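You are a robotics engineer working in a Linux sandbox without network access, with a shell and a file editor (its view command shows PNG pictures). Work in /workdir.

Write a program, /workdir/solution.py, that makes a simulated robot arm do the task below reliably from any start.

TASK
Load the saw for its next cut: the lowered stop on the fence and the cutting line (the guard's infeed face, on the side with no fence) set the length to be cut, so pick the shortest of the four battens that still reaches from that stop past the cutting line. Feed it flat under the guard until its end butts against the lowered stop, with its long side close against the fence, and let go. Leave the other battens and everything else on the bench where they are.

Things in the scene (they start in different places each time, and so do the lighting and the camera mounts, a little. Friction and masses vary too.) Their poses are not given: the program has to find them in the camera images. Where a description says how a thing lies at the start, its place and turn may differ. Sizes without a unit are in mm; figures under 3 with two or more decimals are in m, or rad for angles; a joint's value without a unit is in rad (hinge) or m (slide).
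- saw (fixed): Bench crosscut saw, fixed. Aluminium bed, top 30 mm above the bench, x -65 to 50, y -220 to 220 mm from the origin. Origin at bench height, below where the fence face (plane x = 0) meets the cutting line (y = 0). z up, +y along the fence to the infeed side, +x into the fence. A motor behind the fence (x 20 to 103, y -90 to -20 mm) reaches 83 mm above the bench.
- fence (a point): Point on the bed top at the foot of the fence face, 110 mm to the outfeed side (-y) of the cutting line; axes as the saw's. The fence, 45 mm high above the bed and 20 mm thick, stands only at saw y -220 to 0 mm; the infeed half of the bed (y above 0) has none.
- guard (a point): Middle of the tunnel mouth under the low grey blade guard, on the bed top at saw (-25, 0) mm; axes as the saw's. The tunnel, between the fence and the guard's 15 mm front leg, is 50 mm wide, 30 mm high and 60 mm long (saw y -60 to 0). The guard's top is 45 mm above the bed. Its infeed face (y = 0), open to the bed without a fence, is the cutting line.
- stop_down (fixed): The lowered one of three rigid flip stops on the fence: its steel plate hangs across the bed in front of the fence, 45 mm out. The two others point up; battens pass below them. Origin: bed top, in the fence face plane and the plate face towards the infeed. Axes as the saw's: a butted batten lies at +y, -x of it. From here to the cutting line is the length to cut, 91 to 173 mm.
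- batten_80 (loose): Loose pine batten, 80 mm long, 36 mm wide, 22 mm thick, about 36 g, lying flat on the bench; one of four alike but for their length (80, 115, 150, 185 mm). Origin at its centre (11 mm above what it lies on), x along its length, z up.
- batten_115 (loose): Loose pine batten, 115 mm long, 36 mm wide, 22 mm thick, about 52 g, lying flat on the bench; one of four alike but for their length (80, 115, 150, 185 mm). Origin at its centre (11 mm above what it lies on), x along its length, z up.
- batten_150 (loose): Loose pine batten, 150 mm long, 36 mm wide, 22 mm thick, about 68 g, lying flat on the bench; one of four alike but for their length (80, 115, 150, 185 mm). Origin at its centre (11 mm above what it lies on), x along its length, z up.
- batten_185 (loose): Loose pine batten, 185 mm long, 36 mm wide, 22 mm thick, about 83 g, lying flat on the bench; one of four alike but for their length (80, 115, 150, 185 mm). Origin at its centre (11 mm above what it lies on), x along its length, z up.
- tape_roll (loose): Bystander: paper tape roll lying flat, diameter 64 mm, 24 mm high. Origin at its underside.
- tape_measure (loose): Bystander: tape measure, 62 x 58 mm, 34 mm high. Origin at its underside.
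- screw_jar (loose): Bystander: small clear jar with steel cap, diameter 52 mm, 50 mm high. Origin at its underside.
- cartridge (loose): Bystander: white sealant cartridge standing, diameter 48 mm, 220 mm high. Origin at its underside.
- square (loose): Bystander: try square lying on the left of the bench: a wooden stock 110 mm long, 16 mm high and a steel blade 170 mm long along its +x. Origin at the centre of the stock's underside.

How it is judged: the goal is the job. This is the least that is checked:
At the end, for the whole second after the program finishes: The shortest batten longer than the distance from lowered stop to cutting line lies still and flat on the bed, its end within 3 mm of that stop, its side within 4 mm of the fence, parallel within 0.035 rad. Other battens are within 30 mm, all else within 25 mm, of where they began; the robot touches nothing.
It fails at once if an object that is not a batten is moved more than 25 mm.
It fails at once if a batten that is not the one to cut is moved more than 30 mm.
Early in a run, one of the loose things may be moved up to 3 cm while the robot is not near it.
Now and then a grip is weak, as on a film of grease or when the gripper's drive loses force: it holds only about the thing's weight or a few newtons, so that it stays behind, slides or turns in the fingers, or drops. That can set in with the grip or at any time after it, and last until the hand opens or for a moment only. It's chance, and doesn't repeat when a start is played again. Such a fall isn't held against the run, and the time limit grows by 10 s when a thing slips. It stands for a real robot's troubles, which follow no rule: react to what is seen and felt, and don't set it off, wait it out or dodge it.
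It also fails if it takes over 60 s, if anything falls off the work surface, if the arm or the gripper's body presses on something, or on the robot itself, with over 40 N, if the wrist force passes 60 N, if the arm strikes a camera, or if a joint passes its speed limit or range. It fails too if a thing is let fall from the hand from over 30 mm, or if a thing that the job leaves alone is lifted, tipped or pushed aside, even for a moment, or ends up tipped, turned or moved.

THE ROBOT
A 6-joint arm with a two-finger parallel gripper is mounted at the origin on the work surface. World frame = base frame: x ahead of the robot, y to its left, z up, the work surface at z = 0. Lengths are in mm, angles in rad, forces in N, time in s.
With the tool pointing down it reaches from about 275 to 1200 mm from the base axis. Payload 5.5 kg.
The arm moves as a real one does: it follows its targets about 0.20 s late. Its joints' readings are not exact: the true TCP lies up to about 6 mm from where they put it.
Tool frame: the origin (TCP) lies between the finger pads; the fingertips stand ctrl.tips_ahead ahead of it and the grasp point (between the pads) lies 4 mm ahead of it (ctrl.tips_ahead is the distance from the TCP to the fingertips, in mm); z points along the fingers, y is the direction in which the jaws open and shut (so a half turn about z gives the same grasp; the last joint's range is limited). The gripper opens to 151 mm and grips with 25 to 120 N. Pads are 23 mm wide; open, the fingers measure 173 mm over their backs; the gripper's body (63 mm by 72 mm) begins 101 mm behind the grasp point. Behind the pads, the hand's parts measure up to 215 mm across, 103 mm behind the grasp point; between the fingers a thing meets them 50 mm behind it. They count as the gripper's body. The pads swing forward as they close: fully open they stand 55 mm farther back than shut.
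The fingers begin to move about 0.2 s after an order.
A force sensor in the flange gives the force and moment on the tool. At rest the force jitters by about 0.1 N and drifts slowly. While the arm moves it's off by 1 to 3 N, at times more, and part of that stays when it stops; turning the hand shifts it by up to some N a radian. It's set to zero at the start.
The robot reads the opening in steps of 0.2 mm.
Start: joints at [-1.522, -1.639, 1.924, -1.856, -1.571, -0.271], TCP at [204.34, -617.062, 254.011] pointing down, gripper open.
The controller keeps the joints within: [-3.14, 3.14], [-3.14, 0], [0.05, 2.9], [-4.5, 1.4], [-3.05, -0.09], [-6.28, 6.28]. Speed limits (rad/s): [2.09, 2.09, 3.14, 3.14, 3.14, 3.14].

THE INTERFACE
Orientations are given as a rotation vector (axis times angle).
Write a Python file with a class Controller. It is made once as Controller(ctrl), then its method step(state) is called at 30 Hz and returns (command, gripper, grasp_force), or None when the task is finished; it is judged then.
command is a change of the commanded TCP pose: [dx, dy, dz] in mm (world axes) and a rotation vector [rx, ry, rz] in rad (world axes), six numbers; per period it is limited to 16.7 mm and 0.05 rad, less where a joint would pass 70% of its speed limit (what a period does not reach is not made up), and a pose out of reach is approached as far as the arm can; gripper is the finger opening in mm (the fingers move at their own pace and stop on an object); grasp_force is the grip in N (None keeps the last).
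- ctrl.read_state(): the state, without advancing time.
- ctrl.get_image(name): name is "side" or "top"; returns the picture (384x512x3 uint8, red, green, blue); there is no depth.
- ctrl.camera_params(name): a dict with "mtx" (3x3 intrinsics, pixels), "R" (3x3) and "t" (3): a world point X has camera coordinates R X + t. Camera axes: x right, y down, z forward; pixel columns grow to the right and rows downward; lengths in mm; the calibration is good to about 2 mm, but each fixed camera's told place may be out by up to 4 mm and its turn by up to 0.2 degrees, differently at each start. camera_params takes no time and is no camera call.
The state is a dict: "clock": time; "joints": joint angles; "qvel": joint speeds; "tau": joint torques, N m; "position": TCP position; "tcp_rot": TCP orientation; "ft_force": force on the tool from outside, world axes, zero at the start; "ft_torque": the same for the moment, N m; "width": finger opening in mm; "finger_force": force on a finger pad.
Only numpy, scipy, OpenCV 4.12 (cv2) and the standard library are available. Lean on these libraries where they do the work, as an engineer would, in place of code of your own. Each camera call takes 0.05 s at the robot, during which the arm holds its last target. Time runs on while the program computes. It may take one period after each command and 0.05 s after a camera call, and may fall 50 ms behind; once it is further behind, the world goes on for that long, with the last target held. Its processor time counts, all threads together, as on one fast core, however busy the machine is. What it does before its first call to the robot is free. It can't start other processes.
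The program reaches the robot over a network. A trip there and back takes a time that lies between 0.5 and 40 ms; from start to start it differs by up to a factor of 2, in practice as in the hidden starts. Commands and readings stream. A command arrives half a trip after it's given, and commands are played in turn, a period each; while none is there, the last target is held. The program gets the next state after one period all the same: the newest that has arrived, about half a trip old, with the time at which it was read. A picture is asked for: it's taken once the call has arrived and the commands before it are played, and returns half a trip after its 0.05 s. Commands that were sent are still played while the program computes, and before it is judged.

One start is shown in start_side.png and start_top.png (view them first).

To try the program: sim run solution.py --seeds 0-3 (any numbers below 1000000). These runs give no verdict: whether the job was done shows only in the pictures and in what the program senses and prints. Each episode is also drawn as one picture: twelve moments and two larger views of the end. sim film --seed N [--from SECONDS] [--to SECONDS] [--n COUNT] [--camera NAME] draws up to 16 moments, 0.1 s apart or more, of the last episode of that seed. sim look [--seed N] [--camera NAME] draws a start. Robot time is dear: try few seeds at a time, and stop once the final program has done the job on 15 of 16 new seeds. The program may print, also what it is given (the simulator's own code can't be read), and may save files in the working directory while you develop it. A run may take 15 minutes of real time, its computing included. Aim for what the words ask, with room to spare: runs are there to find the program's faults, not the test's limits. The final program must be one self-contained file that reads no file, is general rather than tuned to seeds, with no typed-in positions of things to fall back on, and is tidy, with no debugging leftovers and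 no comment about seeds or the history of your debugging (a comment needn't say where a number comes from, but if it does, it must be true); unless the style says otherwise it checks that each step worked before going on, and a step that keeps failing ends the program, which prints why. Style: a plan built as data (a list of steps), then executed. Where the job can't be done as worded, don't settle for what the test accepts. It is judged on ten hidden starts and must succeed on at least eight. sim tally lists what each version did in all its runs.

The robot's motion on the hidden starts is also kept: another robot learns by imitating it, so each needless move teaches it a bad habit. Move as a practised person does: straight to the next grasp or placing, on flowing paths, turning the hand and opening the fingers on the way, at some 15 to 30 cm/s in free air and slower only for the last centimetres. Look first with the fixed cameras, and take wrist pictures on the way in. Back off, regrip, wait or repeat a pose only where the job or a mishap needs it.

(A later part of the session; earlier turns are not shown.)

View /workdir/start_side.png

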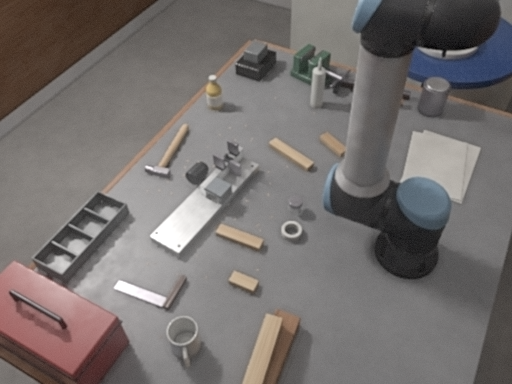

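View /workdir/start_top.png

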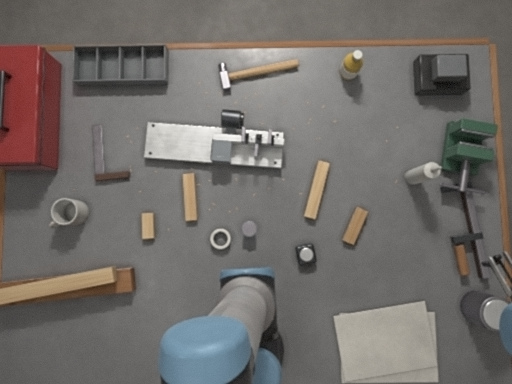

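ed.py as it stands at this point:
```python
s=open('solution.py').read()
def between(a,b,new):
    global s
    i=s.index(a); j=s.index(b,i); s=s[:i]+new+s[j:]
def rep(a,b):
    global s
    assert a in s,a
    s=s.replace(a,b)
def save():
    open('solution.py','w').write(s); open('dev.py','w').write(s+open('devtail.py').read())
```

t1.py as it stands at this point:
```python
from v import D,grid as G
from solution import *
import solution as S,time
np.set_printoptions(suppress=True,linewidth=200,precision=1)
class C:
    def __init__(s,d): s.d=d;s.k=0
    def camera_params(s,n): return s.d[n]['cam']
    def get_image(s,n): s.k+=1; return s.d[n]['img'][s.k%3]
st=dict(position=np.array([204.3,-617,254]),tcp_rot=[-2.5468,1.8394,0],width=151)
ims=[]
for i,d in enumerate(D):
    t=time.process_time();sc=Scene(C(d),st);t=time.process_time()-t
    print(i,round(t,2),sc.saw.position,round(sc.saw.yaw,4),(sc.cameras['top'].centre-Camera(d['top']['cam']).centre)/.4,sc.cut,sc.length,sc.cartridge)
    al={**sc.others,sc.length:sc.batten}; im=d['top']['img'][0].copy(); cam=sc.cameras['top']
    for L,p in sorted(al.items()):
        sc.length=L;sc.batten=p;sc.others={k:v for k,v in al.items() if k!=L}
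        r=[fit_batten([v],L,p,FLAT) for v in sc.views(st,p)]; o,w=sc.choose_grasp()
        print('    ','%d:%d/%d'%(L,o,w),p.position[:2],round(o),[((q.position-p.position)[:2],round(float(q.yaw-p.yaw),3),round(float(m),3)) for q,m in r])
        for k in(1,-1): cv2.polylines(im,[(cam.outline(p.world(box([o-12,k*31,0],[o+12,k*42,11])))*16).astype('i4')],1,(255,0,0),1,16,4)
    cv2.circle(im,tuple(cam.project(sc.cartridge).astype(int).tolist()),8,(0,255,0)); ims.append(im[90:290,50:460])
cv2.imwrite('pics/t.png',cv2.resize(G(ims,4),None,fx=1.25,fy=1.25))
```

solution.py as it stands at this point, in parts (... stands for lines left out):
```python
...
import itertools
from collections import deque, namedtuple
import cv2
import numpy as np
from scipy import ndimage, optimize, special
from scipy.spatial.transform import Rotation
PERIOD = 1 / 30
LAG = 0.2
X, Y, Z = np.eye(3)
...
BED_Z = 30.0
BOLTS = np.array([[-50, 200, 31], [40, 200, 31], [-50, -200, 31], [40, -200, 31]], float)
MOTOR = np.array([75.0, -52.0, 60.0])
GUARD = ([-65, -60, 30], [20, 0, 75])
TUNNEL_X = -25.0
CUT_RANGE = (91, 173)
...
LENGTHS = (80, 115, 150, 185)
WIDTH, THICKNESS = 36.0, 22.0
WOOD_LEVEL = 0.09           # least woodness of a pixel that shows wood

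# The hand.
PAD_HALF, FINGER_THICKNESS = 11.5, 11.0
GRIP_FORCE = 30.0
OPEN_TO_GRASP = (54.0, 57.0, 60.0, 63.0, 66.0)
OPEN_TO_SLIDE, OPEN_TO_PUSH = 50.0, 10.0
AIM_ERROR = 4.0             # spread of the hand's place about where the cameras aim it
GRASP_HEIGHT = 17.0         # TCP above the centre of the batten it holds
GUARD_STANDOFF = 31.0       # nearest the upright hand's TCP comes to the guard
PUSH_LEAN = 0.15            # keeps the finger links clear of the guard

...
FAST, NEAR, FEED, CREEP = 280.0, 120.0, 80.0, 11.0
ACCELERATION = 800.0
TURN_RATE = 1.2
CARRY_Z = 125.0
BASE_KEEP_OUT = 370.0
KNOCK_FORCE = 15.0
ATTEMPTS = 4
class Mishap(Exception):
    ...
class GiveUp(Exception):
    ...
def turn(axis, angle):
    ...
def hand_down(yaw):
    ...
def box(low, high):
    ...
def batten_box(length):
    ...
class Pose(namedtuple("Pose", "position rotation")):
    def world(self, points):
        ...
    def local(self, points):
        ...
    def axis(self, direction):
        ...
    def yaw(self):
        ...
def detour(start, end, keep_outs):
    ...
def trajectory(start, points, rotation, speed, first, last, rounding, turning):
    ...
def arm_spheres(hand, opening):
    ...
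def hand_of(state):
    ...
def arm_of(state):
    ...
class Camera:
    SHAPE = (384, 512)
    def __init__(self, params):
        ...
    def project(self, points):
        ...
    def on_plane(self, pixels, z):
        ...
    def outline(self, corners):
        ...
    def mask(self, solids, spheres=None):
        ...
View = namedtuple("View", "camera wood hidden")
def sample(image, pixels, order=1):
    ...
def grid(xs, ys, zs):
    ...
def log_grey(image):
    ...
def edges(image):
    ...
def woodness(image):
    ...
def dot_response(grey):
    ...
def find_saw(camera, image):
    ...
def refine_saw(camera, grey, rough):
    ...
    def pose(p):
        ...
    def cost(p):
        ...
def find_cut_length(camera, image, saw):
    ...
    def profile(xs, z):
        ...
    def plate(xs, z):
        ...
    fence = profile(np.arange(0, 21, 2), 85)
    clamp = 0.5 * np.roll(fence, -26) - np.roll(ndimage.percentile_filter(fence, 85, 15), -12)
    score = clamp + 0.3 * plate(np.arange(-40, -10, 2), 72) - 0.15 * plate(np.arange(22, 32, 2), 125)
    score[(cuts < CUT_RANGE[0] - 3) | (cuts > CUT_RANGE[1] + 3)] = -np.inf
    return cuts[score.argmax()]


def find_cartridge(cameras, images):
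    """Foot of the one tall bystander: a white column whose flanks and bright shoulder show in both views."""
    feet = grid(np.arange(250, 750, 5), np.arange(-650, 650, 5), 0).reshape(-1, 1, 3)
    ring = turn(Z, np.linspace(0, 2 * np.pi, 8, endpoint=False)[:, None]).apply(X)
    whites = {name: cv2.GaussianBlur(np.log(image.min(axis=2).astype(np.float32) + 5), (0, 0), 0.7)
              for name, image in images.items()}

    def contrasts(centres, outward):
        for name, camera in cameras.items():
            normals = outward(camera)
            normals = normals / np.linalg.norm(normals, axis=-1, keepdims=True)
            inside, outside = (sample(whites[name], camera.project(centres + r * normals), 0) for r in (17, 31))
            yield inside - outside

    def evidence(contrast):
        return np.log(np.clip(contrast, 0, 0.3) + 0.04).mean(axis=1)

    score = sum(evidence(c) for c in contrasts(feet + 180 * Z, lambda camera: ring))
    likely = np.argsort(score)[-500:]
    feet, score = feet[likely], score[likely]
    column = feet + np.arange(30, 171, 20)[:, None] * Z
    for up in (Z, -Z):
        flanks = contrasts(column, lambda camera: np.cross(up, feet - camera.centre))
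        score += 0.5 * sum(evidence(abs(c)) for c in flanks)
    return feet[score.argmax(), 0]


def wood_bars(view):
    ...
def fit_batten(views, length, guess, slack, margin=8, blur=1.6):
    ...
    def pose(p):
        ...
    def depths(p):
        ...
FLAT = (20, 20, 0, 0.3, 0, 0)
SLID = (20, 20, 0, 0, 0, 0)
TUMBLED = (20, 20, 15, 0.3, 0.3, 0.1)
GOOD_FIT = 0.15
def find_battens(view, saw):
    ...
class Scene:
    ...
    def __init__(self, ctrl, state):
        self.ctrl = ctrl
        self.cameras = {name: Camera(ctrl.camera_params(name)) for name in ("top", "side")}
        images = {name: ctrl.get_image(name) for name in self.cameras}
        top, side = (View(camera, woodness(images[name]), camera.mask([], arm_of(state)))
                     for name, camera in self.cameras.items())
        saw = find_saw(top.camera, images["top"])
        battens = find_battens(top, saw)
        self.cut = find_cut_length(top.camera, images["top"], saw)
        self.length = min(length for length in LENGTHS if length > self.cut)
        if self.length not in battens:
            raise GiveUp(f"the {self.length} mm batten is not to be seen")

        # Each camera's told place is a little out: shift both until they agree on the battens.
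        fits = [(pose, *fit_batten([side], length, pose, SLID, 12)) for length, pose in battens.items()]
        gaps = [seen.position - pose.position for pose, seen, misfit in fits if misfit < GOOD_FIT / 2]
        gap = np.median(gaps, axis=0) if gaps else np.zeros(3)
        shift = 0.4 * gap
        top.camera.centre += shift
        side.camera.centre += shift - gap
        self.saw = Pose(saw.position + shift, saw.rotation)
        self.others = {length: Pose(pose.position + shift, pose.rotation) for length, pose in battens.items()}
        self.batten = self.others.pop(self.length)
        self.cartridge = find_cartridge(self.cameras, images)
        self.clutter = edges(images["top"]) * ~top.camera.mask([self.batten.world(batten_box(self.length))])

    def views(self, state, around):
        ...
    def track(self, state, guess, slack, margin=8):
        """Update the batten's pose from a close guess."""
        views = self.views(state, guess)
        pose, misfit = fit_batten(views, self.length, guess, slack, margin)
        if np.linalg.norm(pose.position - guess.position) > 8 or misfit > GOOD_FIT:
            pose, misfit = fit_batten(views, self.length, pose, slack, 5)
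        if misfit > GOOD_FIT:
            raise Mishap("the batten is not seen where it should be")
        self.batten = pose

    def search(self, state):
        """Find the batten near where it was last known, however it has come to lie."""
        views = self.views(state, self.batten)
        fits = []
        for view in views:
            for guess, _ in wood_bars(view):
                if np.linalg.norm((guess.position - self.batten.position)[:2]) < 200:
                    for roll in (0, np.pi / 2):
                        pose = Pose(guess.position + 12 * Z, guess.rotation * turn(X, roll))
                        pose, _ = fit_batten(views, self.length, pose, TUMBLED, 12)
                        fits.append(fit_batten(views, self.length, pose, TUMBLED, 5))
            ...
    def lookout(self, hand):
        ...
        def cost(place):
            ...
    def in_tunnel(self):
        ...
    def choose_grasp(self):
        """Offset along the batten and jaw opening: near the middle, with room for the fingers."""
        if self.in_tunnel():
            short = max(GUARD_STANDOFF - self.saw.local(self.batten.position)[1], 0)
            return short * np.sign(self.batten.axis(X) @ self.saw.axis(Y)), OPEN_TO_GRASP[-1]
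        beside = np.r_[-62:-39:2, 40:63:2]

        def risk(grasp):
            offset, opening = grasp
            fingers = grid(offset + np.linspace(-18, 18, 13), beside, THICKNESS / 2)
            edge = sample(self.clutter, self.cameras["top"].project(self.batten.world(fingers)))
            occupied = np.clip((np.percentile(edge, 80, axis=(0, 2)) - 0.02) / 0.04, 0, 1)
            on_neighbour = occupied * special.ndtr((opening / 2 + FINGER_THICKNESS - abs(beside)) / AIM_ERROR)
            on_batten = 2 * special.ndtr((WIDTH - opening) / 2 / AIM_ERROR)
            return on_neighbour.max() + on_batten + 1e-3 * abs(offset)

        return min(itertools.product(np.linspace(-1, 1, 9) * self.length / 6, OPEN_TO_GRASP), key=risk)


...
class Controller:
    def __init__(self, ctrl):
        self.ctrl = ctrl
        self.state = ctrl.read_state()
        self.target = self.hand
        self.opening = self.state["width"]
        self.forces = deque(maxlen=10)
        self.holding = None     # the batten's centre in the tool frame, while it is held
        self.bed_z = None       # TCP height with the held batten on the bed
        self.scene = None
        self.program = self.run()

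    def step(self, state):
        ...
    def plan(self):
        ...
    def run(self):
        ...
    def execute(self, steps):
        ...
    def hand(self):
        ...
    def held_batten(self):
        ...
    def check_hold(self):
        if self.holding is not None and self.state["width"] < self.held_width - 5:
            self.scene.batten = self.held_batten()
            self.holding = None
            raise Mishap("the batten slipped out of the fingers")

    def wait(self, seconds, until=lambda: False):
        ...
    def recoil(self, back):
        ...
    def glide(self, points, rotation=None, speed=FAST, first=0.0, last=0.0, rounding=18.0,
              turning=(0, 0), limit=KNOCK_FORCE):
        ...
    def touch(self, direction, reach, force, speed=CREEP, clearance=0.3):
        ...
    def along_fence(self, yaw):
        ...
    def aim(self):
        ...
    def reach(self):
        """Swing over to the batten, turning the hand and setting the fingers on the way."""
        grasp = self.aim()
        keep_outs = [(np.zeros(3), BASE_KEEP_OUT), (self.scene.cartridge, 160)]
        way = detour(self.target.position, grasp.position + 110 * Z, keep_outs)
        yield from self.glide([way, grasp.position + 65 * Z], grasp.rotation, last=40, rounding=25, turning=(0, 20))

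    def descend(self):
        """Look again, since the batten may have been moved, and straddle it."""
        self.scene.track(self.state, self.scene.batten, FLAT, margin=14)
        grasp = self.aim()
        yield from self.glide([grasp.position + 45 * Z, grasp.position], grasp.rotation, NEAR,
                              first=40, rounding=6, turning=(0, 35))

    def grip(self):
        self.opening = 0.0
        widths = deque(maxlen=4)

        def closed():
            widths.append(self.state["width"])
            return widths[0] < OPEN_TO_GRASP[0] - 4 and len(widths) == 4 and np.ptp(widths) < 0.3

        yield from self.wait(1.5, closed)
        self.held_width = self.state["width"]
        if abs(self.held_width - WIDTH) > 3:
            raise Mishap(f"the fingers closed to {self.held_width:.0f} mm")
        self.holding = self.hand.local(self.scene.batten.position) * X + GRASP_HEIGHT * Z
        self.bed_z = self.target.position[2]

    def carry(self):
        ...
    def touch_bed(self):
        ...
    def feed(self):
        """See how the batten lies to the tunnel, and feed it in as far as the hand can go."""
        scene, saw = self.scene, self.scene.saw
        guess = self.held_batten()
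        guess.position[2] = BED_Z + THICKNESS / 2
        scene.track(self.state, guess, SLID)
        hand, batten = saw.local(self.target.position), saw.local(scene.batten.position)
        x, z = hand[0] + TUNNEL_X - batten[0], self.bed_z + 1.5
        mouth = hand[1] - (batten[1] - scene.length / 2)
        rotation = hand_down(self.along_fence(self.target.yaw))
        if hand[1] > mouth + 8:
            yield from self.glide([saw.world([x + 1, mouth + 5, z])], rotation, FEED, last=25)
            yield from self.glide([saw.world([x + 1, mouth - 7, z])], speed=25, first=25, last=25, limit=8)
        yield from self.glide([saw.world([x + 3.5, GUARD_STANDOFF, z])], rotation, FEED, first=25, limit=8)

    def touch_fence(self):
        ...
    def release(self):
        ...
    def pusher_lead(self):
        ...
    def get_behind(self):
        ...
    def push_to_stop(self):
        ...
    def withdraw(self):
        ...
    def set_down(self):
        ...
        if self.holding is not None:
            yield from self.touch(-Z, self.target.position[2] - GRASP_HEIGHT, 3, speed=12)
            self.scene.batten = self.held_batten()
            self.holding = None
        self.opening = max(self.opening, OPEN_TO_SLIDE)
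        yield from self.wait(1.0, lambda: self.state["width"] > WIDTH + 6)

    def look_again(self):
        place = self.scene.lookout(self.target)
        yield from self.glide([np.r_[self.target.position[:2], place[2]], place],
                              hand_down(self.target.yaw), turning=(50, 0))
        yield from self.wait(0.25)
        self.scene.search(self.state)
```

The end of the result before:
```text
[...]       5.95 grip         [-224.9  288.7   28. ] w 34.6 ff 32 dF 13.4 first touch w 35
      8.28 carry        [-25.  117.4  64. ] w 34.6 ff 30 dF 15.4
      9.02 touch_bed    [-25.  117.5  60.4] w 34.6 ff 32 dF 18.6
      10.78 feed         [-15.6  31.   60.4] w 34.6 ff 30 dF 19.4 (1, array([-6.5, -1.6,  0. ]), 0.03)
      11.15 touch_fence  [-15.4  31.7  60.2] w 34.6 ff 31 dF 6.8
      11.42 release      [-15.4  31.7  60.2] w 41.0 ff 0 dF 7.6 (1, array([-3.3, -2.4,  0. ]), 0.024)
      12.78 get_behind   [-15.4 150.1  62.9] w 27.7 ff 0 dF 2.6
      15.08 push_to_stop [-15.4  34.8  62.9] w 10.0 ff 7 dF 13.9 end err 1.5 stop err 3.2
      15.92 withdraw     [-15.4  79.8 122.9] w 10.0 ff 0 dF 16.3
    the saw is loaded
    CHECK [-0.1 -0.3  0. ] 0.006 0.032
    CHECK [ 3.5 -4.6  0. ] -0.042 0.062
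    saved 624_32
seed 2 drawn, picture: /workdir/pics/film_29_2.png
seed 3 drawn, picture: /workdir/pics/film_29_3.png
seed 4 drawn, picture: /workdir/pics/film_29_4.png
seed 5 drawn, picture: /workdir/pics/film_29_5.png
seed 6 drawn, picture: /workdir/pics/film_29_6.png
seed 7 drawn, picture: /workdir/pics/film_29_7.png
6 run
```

```bash
cd /workdir; python3 - <<'E'
from ed import *
rep('def find_cartridge(cameras, images):','def find_cartridge(cameras, images, saw):')
rep('''np.arange(-650, 650, 5), 0).reshape(-1, 1, 3)
''','''np.arange(-650, 650, 5), 0).reshape(-1, 3)
    feet = feet[(abs(saw.local(feet)[:, :2]) > [100, 250]).any(axis=1), None]
''')
rep('find_cartridge(self.cameras, images)','find_cartridge(self.cameras, images, self.saw)')
rep('(54.0, 57.0, 60.0, 63.0, 66.0)','(55.0, 58.0, 62.0, 66.0)')
rep('np.r_[-62:-39:2, 40:63:2]','np.r_[-62:-43:2, 44:63:2]')
rep("occupied = np.clip((np.percentile(edge, 80, axis=(0, 2)) - 0.02) / 0.04, 0, 1)","occupied = np.clip((np.percentile(edge, 80, axis=(0, 2)) - 0.025) / 0.12, 0, 0.7)")
rep('x + 1, mouth','x, mouth'); rep('x + 3.5','x + 1.5')
between('    def grip(self):','        self.held_width','''    def grip(self):
        """Close gently for the last millimetres, since the pads swing down as they close."""
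        for opening in np.linspace(WIDTH + 8, WIDTH - 3, 8):
            self.opening = opening
            yield self.target
        self.opening = 0.0
        yield from self.wait(LAG + 0.1)
''')
rep('''        if abs(self.held_width - WIDTH) > 3:''','''        if abs(self.held_width - WIDTH) > 4:''')
rep('''        self.batten = pose

''','''        self.batten = pose

    def lies_below(self, state):
        """Whether the batten is seen lying flat right below where it was last known."""
        x, y, _ = self.saw.local(self.batten.position)
        floor = BED_Z if BED[0][0] < x < BED[1][0] and BED[0][1] < y < BED[1][1] else 0
        guess = Pose(self.saw.world([x, y, floor + THICKNESS / 2]), turn(Z, self.batten.yaw))
        pose, misfit = fit_batten(self.views(state, guess), self.length, guess, FLAT)
        found = misfit < GOOD_FIT / 3 and np.linalg.norm(pose.position - guess.position) < 15
        self.batten = pose if found else guess
        return found

''')
rep('GUARD = (','BED = ([-65, -220, 0], [50, 220, BED_Z])\nGUARD = (')
between('    def look_again','        self.scene.search','''    def look_again(self):
        """Rise clear and find the batten, moving the arm out of the view only if need be."""
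        start, upright = self.target.position, hand_down(self.target.yaw)
        if start[2] < CARRY_Z - 30:
            yield from self.glide([np.r_[start[:2], CARRY_Z - 10]], limit=np.inf)
        yield from self.wait(LAG)
        if self.scene.lies_below(self.state):
            return
        place = self.scene.lookout(Pose(self.target.position, upright))
        yield from self.glide([np.r_[start[:2], place[2]], place], upright, turning=(50, 0))
        yield from self.wait(LAG)
''')
rep('''        grasp = self.aim()
        keep_outs''','''        grasp = self.aim()
        if np.linalg.norm((grasp.position - self.target.position)[:2]) < 25:
            return
        keep_outs''')
rep('''        self.bed_z = None  ''','''        self.held_width = None
        self.bed_z = None  ''')
save()
E
python3 t1.py | awk '/^[0-9]/{print ""; printf "%s |",$0} /^ /{printf " %s",$1}'; echo; sim run dev.py --seeds 8-17 > o.txt; grep -vE 'withdraw|get_behind|touch_bed|printed|drawn' o.txt
```

```text

0 0.61 [709.7  65.4   0. ] -0.1187 [-9.7  3.6  0. ] 127.0 150 [ 525. -510.    0.] | 80:0/66 115:0/66 150:0/66 185:0/66
1 0.46 [542.8 145.    0. ] 0.1054 [ 0.3 -7.6  0. ] 101.0 115 [ 485. -450.    0.] | 80:0/66 115:0/66 150:-12/66 185:0/66
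2 0.53 [570.1 -36.8   0. ] 0.0208 [ 0.9 -1.7  0. ] 164.0 185 [ 515. -485.    0.] | 80:0/55 115:0/66 150:-25/58 185:0/66
3 0.43 [701.2  -5.8   0. ] -0.1041 [2.2 5.2 0. ] 98.0 115 [ 555. -465.    0.] | 80:0/62 115:0/66 150:0/66 185:0/66
4 0.42 [532.8  46.1   0. ] -0.0968 [4.  5.2 0. ] 130.0 150 [ 470. -515.    0.] | 80:0/58 115:0/62 150:0/66 185:0/66
5 0.56 [615.3  18.5   0. ] -0.056 [1.6 1.6 0. ] 126.0 150 [ 500. -510.    0.] | 80:13/62 115:0/55 150:0/66 185:0/66
6 0.51 [624.6  32.7   0. ] -0.0638 [4.2 2.5 0. ] 168.0 185 [ 495. -495.    0.] | 80:13/66 115:0/66 150:0/66 185:0/55
7 0.44 [645.6 -22.4   0. ] -0.0271 [3.7 1.  0. ] 134.0 150 [ 525. -510.    0.] | 80:0/58 115:0/66 150:0/66 185:0/66
8 0.49 [676.9 172.    0. ] 0.0667 [-2.9 -5.8  0. ] 132.0 150 [ 535. -505.    0.] | 80:0/66 115:0/66 150:0/66 185:0/66
9 0.51 [678.2 -27.2   0. ] 0.0647 [-6.7 11.1  0. ] 93.0 115 [ 505. -480.    0.] | 80:0/66 115:0/66 150:0/66 185:0/66
10 0.51 [579.4 108.8   0. ] -0.1116 [ 8.3 -0.6  0. ] 168.0 185 [ 485. -500.    0.] | 80:0/66 115:0/66 150:0/66 185:0/66
11 0.72 [583.9 -95.1   0. ] -0.0869 [-4.   6.3  0. ] 127.0 150 [ 515. -455.    0.] | 80:3/66 115:0/66 150:-12/62 185:0/66
12 0.49 [710.5  14.9   0. ] -0.0803 [2.2 1.2 0. ] 101.0 115 [ 515. -495.    0.] | 80:10/62 115:0/55 150:0/58 185:0/66
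13 0.43 [663.3  51.3   0. ] -0.0579 [-6.4  0.1  0. ] 92.0 115 [ 535. -445.    0.] | 80:0/66 115:0/66 150:0/66 185:0/66
14 0.72 [650.3 -49.8   0. ] 0.0887 [ 4.1 -3.9  0. ] 130.0 150 [ 560. -495.    0.] | 80:0/62 115:19/58 150:0/66 185:0/66
15 0.36 [673.9 124.8   0. ] -0.1071 [-3.5 -0.6  0. ] 126.0 150 [ 500. -500.    0.] | 80:0/66 115:0/66 150:0/66 185:0/66
seed 8: ran (23.17 s, 0.28 s of it while the program computed)
  peaks (forces smoothed over 0.04 s; joint_speed as a share of its limit): {'wrist_N': 36.99, 'joint_speed': 0.32}
    cut length 131 mm: loading the 150 mm batten
      3.91 reach        [-159.6  -30.8   93. ] w 66.1 ff 0 dF 2.8
      4.78 descend      [-159.6  -31.6   28. ] w 66.1 ff 0 dF 1.8 (2, array([ 0. , -0.8,  0. ]), 0.014)
      5.35 grip         [-159.6  -31.6   28. ] w 34.6 ff 31 dF 20.2 first touch w 44
      5.78 carry        [-159.4  -31.4   94.4] w 24.8 ff 0 dF 12.3
    5.8 s: step carry failed: the batten slipped out of the fingers
      6.28 set_down     [-159.4  -31.4   94.4] w 43.7 ff 0 dF 3.6
      6.88 look_again   [-159.4  -31.4  115. ] w 50.1 ff 0 dF 1.3 (2, array([-4.2, -0.5,  0. ]), 0.014)
      6.88 reach        [-159.4  -31.4  115. ] w 50.1 ff 0 dF 0.0
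      8.08 descend      [-163.9  -32.    28. ] w 62.1 ff 0 dF 1.1 (2, array([ 0. , -0.2,  0. ]), 0.016)
      8.65 grip         [-163.9  -32.    28. ] w 34.6 ff 31 dF 17.9 first touch w 37
      10.75 carry        [-25.   99.9  64. ] w 34.2 ff 37 dF 12.4
      12.32 feed         [-22.8  77.   68.1] w 34.2 ff 37 dF 27.9 (1, array([-2.5, -2.6,  0. ]), 0.047)
    12.3 s: step feed failed: the hand met something (13 N)
      13.02 set_down     [-22.7  77.   66.8] w 45.9 ff 0 dF 5.3
      13.85 look_again   [-22.7  77.  115. ] w 50.1 ff 0 dF 1.6 (1, array([-3.8, -3.4,  0. ]), 0.019)
      13.85 reach        [-22.7  77.  115. ] w 50.1 ff 0 dF 0.0
      14.65 descend      [-26.6  74.3  58. ] w 66.1 ff 0 dF 1.3 (1, array([-0.1,  0.3,  0. ]), 0.021)
      15.22 grip         [-26.6  74.3  58. ] w 34.6 ff 31 dF 18.9 first touch w 44
      15.93 feed         [-25.2  73.7  55.6] w 34.6 ff 34 dF 24.5 (1, array([-3.8, -0.3,  0. ]), 0.024)
    15.9 s: step feed failed: the hand met something (14 N)
      16.39 set_down     [-22.7  73.2  58.4] w 46.2 ff 0 dF 31.2
      17.26 look_again   [-22.7  73.2 115. ] w 50.1 ff 0 dF 2.0 (1, array([-4. , -0.9,  0. ]), 0.018)
      17.26 reach        [-22.7  73.2 115. ] w 50.1 ff 0 dF 0.0
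      18.06 descend      [-26.8  73.1  58. ] w 66.1 ff 0 dF 2.3 (1, array([-0.2,  0.5,  0. ]), 0.019)
      18.62 grip         [-26.8  73.1  58. ] w 34.6 ff 31 dF 14.1 first touch w 44
      19.32 feed         [-24.9  72.6  55.8] w 34.6 ff 34 dF 22.8 (1, array([-4. , -0.5,  0. ]), 0.023)
    19.3 s: step feed failed: the hand met something (10 N)
    giving up: 4 attempts have failed
    CHECK [-6.7 69.6  0. ] 0.007 0.022
    CHECK [-9.  52.2  0. ] -0.022 0.022
    saved 676_171
seed 9: ran (17.21 s, 0.24 s of it while the program computed)
  peaks (forces smoothed over 0.04 s; joint_speed as a share of its limit): {'wrist_N': 15.35, 'joint_speed': 0.27}
    cut length 93 mm: loading the 115 mm batten
      2.73 reach        [-261.4 -135.8   93. ] w 66.1 ff 0 dF 2.4
      3.63 descend      [-271.8 -114.3   28. ] w 58.1 ff 0 dF 2.2 (1, array([-11.8,  20.6,   0. ]), 0.019) (1, array([0. , 0.2, 0. ]), 0.024)
      4.20 grip         [-271.8 -114.3   28. ] w 34.8 ff 30 dF 18.6 first touch w 35
      6.73 carry        [-25.   82.1  64. ] w 34.6 ff 30 dF 13.0
      8.80 feed         [-21.9  31.   60.6] w 34.6 ff 30 dF 19.2 (1, array([-2. , -3.4,  0. ]), 0.043)
      9.57 touch_fence  [-17.3  31.   60.4] w 34.6 ff 31 dF 7.3
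      9.83 release      [-17.3  31.   60.4] w 41.0 ff 0 dF 7.5 (1, array([-0.8, -1.9,  0. ]), 0.047)
      13.17 push_to_stop [-17.4  35.2  63. ] w 10.0 ff 6 dF 13.4 end err -7.8 stop err -1.5
    the saw is loaded
    CHECK [-1.7  1.8  0. ] -0.057 0.034
    saved 678_-27
seed 10: ran (17.75 s, 0.39 s of it while the program computed)
  peaks (forces smoothed over 0.04 s; joint_speed as a share of its limit): {'wrist_N': 16.99, 'joint_speed': 0.32}
    cut length 127 mm: loading the 150 mm batten
      2.76 reach        [-181.8 -123.1   93. ] w 58.1 ff 0 dF 2.2
      3.63 descend      [-179.5 -123.2   28. ] w 58.1 ff 0 dF 2.8 (2, array([ 2.3, -0.3,  0. ]), 0.019)
      4.20 grip         [-179.5 -123.2   28. ] w 34.6 ff 31 dF 22.6 first touch w 37
      6.57 carry        [-25.   99.6  64. ] w 34.6 ff 30 dF 12.0
      8.88 feed         [-19.7  31.   60.3] w 34.6 ff 30 dF 22.8 (1, array([-4.8, -2.6,  0. ]), 0.045)
      9.84 touch_fence  [-13.   31.   60.1] w 34.6 ff 31 dF 9.0
      10.12 release      [-13.   31.   60.1] w 42.2 ff 0 dF 8.8 (1, array([-0.5, -3. ,  0. ]), 0.035)
      13.62 push_to_stop [-13.   37.9  62.8] w 10.0 ff 8 dF 18.5 end err -0.3 stop err 0.2
    the saw is loaded
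    CHECK [-0.3 -1.   0. ] -0.005 0.018
    CHECK [ 1.3 -3.8  0. ] 0.032 0.119
    saved 583_-95
seed 11: ran (19.68 s, 0.3 s of it while the program computed)
  peaks (forces smoothed over 0.04 s; joint_speed as a share of its limit): {'wrist_N': 14.59, 'joint_speed': 0.37}
    cut length 168 mm: loading the 185 mm batten
      4.58 reach        [-179.8  228.4   93. ] w 66.1 ff 0 dF 2.7
      5.45 descend      [-178.9  228.3   28. ] w 66.1 ff 0 dF 1.6 (2, array([ 0.9, -0.1,  0. ]), 0.02)
      6.02 grip         [-178.9  228.3   28. ] w 34.6 ff 31 dF 13.9 first touch w 35
      8.18 carry        [-25.  117.4  64. ] w 34.6 ff 30 dF 10.4
      10.72 feed         [-19.1  31.   60.1] w 34.6 ff 30 dF 18.5 (1, array([-5.4, -3. ,  0. ]), 0.019)
      11.55 touch_fence  [-13.8  31.   60. ] w 34.6 ff 31 dF 7.3
      11.82 release      [-13.8  31.   60. ] w 41.0 ff 0 dF 7.2 (1, array([-1. , -3.1,  0. ]), 0.018)
      15.55 push_to_stop [-13.8  33.8  62.6] w 10.0 ff 7 dF 14.1 end err -0.7 stop err 2.2
    the saw is loaded
    CHECK [-0.5 -1.3  0. ] 0.007 0.027
    CHECK [  4.  -10.1   0. ] -0.053 0.093
    saved 579_108
seed 12: ran (17.46 s, 0.29 s of it while the program computed)
  peaks (forces smoothed over 0.04 s; joint_speed as a share of its limit): {'wrist_N': 15.33, 'joint_speed': 0.26}
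    cut length 101 mm: loading the 115 mm batten
      2.78 reach        [-258.7 -220.5   93. ] w 55.0 ff 0 dF 2.9
      3.58 descend      [-256.9 -220.7   28. ] w 55.0 ff 0 dF 1.9 (1, array([ 1.7, -0.3,  0. ]), 0.048)
      4.15 grip         [-256.9 -220.7   28. ] w 34.6 ff 31 dF 21.4 first touch w 35
      6.95 carry        [-25.   82.7  64. ] w 34.6 ff 30 dF 13.1
      9.02 feed         [-21.3  31.   60.6] w 34.6 ff 30 dF 18.4 (1, array([-2.8,  0.3,  0. ]), 0.031)
      9.82 touch_fence  [-16.3  31.1  60.5] w 34.6 ff 31 dF 8.8
      10.08 release      [-16.3  31.1  60.5] w 41.0 ff 0 dF 8.5 (1, array([-0.2, -0.9,  0. ]), 0.025)
      13.38 push_to_stop [-16.4  29.2  63.1] w 10.0 ff 7 dF 13.8 end err -0.5 stop err 0.6
    the saw is loaded
    CHECK [0.9 1.  0. ] 0.024 0.083
    saved 710_14
seed 13: ran (18.27 s, 0.21 s of it while the program computed)
  peaks (forces smoothed over 0.04 s; joint_speed as a share of its limit): {'wrist_N': 13.92, 'joint_speed': 0.37}
    cut length 92 mm: loading the 115 mm batten
      4.03 reach        [-296.4  162.9   93. ] w 66.1 ff 0 dF 2.8
      4.90 descend      [-295.4  161.5   28. ] w 66.1 ff 0 dF 2.1 (2, array([ 0.9, -1.5,  0. ]), 0.016)
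      5.47 grip         [-295.4  161.5   28. ] w 34.6 ff 31 dF 19.9 first touch w 35
      7.90 carry        [-25.   82.1  64. ] w 34.6 ff 30 dF 12.4
      9.96 feed         [-22.   31.   60.5] w 34.6 ff 30 dF 17.9 (1, array([-2.3, -3.4,  0. ]), 0.051)
      10.93 touch_fence  [-15.3  31.   60.3] w 34.6 ff 31 dF 7.5
      11.19 release      [-15.3  31.   60.3] w 41.0 ff 0 dF 8.0 (1, array([ 0.4, -5.3,  0. ]), 0.038)
      14.22 push_to_stop [-15.4  39.4  63. ] w 10.0 ff 8 dF 15.7 end err 4.0 stop err 1.7
    the saw is loaded
    CHECK [-1.   0.9  0. ] -0.006 0.055
    saved 663_51
seed 14: ran (34.2 s, 0.38 s of it while the program computed)
  peaks (forces smoothed over 0.04 s; joint_speed as a share of its limit): {'wrist_N': 14.39, 'joint_speed': 0.52}
    cut length 131 mm: loading the 150 mm batten
      2.97 reach        [-237.7  -70.6   93. ] w 66.1 ff 0 dF 2.1
      3.77 descend      [-236.6  -71.8   28. ] w 66.1 ff 0 dF 1.7 (1, array([ 1.2, -1.1,  0. ]), 0.015)
      4.33 grip         [-236.6  -71.8   28. ] w 34.8 ff 30 dF 11.2 first touch w 35
      6.77 carry        [-25.   99.5  64. ] w 34.6 ff 30 dF 13.2
      7.50 feed         [-24.9  99.5  60.5] w 34.6 ff 32 dF 0.0 (1, array([ -2.6, -15.7,   0. ]), 0.222) (1, array([ 0.1, -0.2,  0. ]), 0.228)
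    7.5 s: step feed failed: the batten is not seen where it should be
      7.90 set_down     [-24.3  99.4  59.2] w 42.4 ff 0 dF 14.5
      10.67 look_again   [ -44.2 -124.7  185. ] w 50.1 ff 0 dF 2.5 (2, array([0., 0., 0.]), 0.033) (2, array([-7.1, -2.8, 24.9]), 0.048) (2, array([ 0.1,  0.5, -0.6]), 0.045)
      12.12 reach        [-29.6  94.3 125. ] w 55.0 ff 0 dF 2.3
      12.93 descend      [-29.9  92.   60. ] w 55.0 ff 0 dF 1.9 (1, array([-0. , -2.3,  0. ]), 0.062)
      13.49 grip         [-29.9  92.   60. ] w 34.8 ff 30 dF 11.0 first touch w 47
      14.66 carry        [-25.   99.9  64. ] w 34.6 ff 30 dF 12.6
      15.22 feed         [-25.1  99.9  62.1] w 34.6 ff 31 dF 0.0 (1, array([-2. , -8.8,  0. ]), 0.225) (1, array([ 0.1, -0.2,  0. ]), 0.229)
    15.2 s: step feed failed: the batten is not seen where it should be
      15.62 set_down     [-24.5  99.7  60.9] w 42.4 ff 0 dF 12.6
      18.39 look_again   [ -44.4 -124.4  185. ] w 50.1 ff 0 dF 2.6 (2, array([-0.,  0.,  0.]), 0.039) (2, array([-6. , -4.3, 23.9]), 0.06) (2, array([ 0.1,  0.7, -0.8]), 0.054)
      19.88 reach        [-30.3 102.6 126. ] w 55.0 ff 0 dF 2.2
      20.68 descend      [-30.5  98.6  61. ] w 55.0 ff 0 dF 1.6 (1, array([ 0.2, -4.1,  0. ]), 0.075)
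      21.25 grip         [-30.5  98.6  61. ] w 34.9 ff 29 dF 11.0 first touch w 47
      22.38 carry        [-25.   99.9  64. ] w 34.9 ff 30 dF 13.3
      22.88 feed         [-24.9  99.8  63.1] w 34.9 ff 31 dF 0.0 (1, array([-1.3, -9.4,  0. ]), 0.216) (1, array([ 0.2, -0.6,  0. ]), 0.219)
    22.9 s: step feed failed: the batten is not seen where it should be
      23.28 set_down     [-24.3  99.7  61.9] w 42.6 ff 0 dF 15.4
      26.02 look_again   [ -44.2 -124.4  185. ] w 50.1 ff 0 dF 2.4 (2, array([-0.,  0., -0.]), 0.043) (2, array([-6.5, -3.5, 23.7]), 0.06) (2, array([ 0.1,  0.7, -0.6]), 0.057)
      27.51 reach        [-29.9 103.3 125.8] w 55.0 ff 0 dF 2.4
      28.31 descend      [-30.2  99.7  60.8] w 55.0 ff 0 dF 1.9 (1, array([ 0.1, -3.6,  0. ]), 0.078)
      28.88 grip         [-30.2  99.7  60.8] w 34.9 ff 29 dF 9.9 first touch w 47
      30.01 carry        [-25.   99.9  64. ] w 34.9 ff 30 dF 11.7
      30.51 feed         [-25.1  99.9  62.9] w 34.9 ff 31 dF 0.0 (1, array([-1.4, -8.9,  0. ]), 0.22) (1, array([ 0.2, -0.5,  0. ]), 0.224)
    30.5 s: step feed failed: the batten is not seen where it should be
    giving up: 4 attempts have failed
    CHECK [0.6 0.9 0. ] -0.016 29.117
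    CHECK [-3.8 51.4  0. ] 0.184 0.07
    saved 650_-49
seed 15: ran (18.67 s, 0.21 s of it while the program computed)
  peaks (forces smoothed over 0.04 s; joint_speed as a share of its limit): {'wrist_N': 15.67, 'joint_speed': 0.37}
    cut length 127 mm: loading the 150 mm batten
      3.77 reach        [-273.7   -0.1   93. ] w 66.1 ff 0 dF 2.4
      4.66 descend      [-273.3   -1.    28. ] w 66.1 ff 0 dF 1.9 (2, array([ 0.3, -0.9,  0. ]), 0.014)
      5.22 grip         [-273.3   -1.    28. ] w 34.6 ff 31 dF 23.3 first touch w 36
      7.59 carry        [-25. 100.  64.] w 34.6 ff 30 dF 14.1
      9.87 feed         [-20.2  31.   60.6] w 34.6 ff 30 dF 21.1 (1, array([-4.3, -3.4,  0. ]), 0.107)
      10.90 touch_fence  [-12.7  31.   60.5] w 34.6 ff 31 dF 8.1
      11.18 release      [-12.7  31.   60.5] w 41.0 ff 0 dF 8.1 (1, array([-0.9, -5.8,  0. ]), 0.074)
      14.54 push_to_stop [-12.7  39.3  63.1] w 10.0 ff 6 dF 12.9 end err 4.5 stop err 1.6
    the saw is loaded
    CHECK [0.3 3.4 0. ] 0.008 0.067
    CHECK [ 4.9 -8.2  0. ] 0.014 0.043
    saved 673_124
seed 16: ran (17.34 s, 0.32 s of it while the program computed)
  peaks (forces smoothed over 0.04 s; joint_speed as a share of its limit): {'wrist_N': 15.2, 'joint_speed': 0.51}
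    cut length 103 mm: loading the 115 mm batten
      2.58 reach        [-132.2 -410.5   93. ] w 62.1 ff 0 dF 6.5
      3.47 descend      [-131.7 -412.    28. ] w 62.1 ff 0 dF 2.4 (2, array([ 0.4, -1.4,  0. ]), 0.037)
      4.03 grip         [-131.7 -412.    28. ] w 34.6 ff 31 dF 21.1 first touch w 37
      7.23 carry        [-25.   82.6  64. ] w 34.6 ff 30 dF 12.3
      9.31 feed         [-22.4  31.   60.2] w 34.6 ff 30 dF 20.2 (1, array([-1.9, -3.9,  0. ]), 0.024)
      10.14 touch_fence  [-17.2  31.   60.1] w 34.6 ff 31 dF 8.2
      10.42 release      [-17.2  31.   60.1] w 41.0 ff 0 dF 8.0 (1, array([-0.5, -4.6,  0. ]), 0.023)
      13.25 push_to_stop [-17.2  33.9  62.7] w 10.0 ff 7 dF 14.8 end err 8.5 stop err 7.3
    the saw is loaded
    CHECK [0.1 1.6 0. ] 0.029 0.1
    saved 606_98
seed 17: ran (19.03 s, 0.23 s of it while the program computed)
  peaks (forces smoothed over 0.04 s; joint_speed as a share of its limit): {'wrist_N': 13.59, 'joint_speed': 0.34}
    cut length 160 mm: loading the 185 mm batten
      4.03 reach        [-188.9  126.7   93. ] w 66.1 ff 0 dF 3.7
      4.83 descend      [-189.8  126.7   28. ] w 66.1 ff 0 dF 2.2 (1, array([-0.9,  0.1,  0. ]), 0.012)
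      5.39 grip         [-189.8  126.7   28. ] w 34.6 ff 31 dF 20.6 first touch w 44
      7.39 carry        [-25.  117.7  64. ] w 34.6 ff 30 dF 13.0
      9.86 feed         [-19.7  31.   60.5] w 34.6 ff 30 dF 17.8 (1, array([-4.2,  3.7,  0. ]), 0.019)
      10.82 touch_fence  [-13.   31.   60.3] w 34.6 ff 31 dF 8.3
      11.09 release      [-13.   31.   60.3] w 41.0 ff 0 dF 8.4 (1, array([1.3, 1.1, 0. ]), 0.018)
      14.93 push_to_stop [-13.   39.6  63. ] w 10.0 ff 6 dF 12.2 end err 3.7 stop err -0.0
    the saw is loaded
    CHECK [ 1.3 -1.7  0. ] 0.02 0.025
    CHECK [  7.1 -12.4   0. ] -0.005 0.133
    saved 710_50
10 run
```

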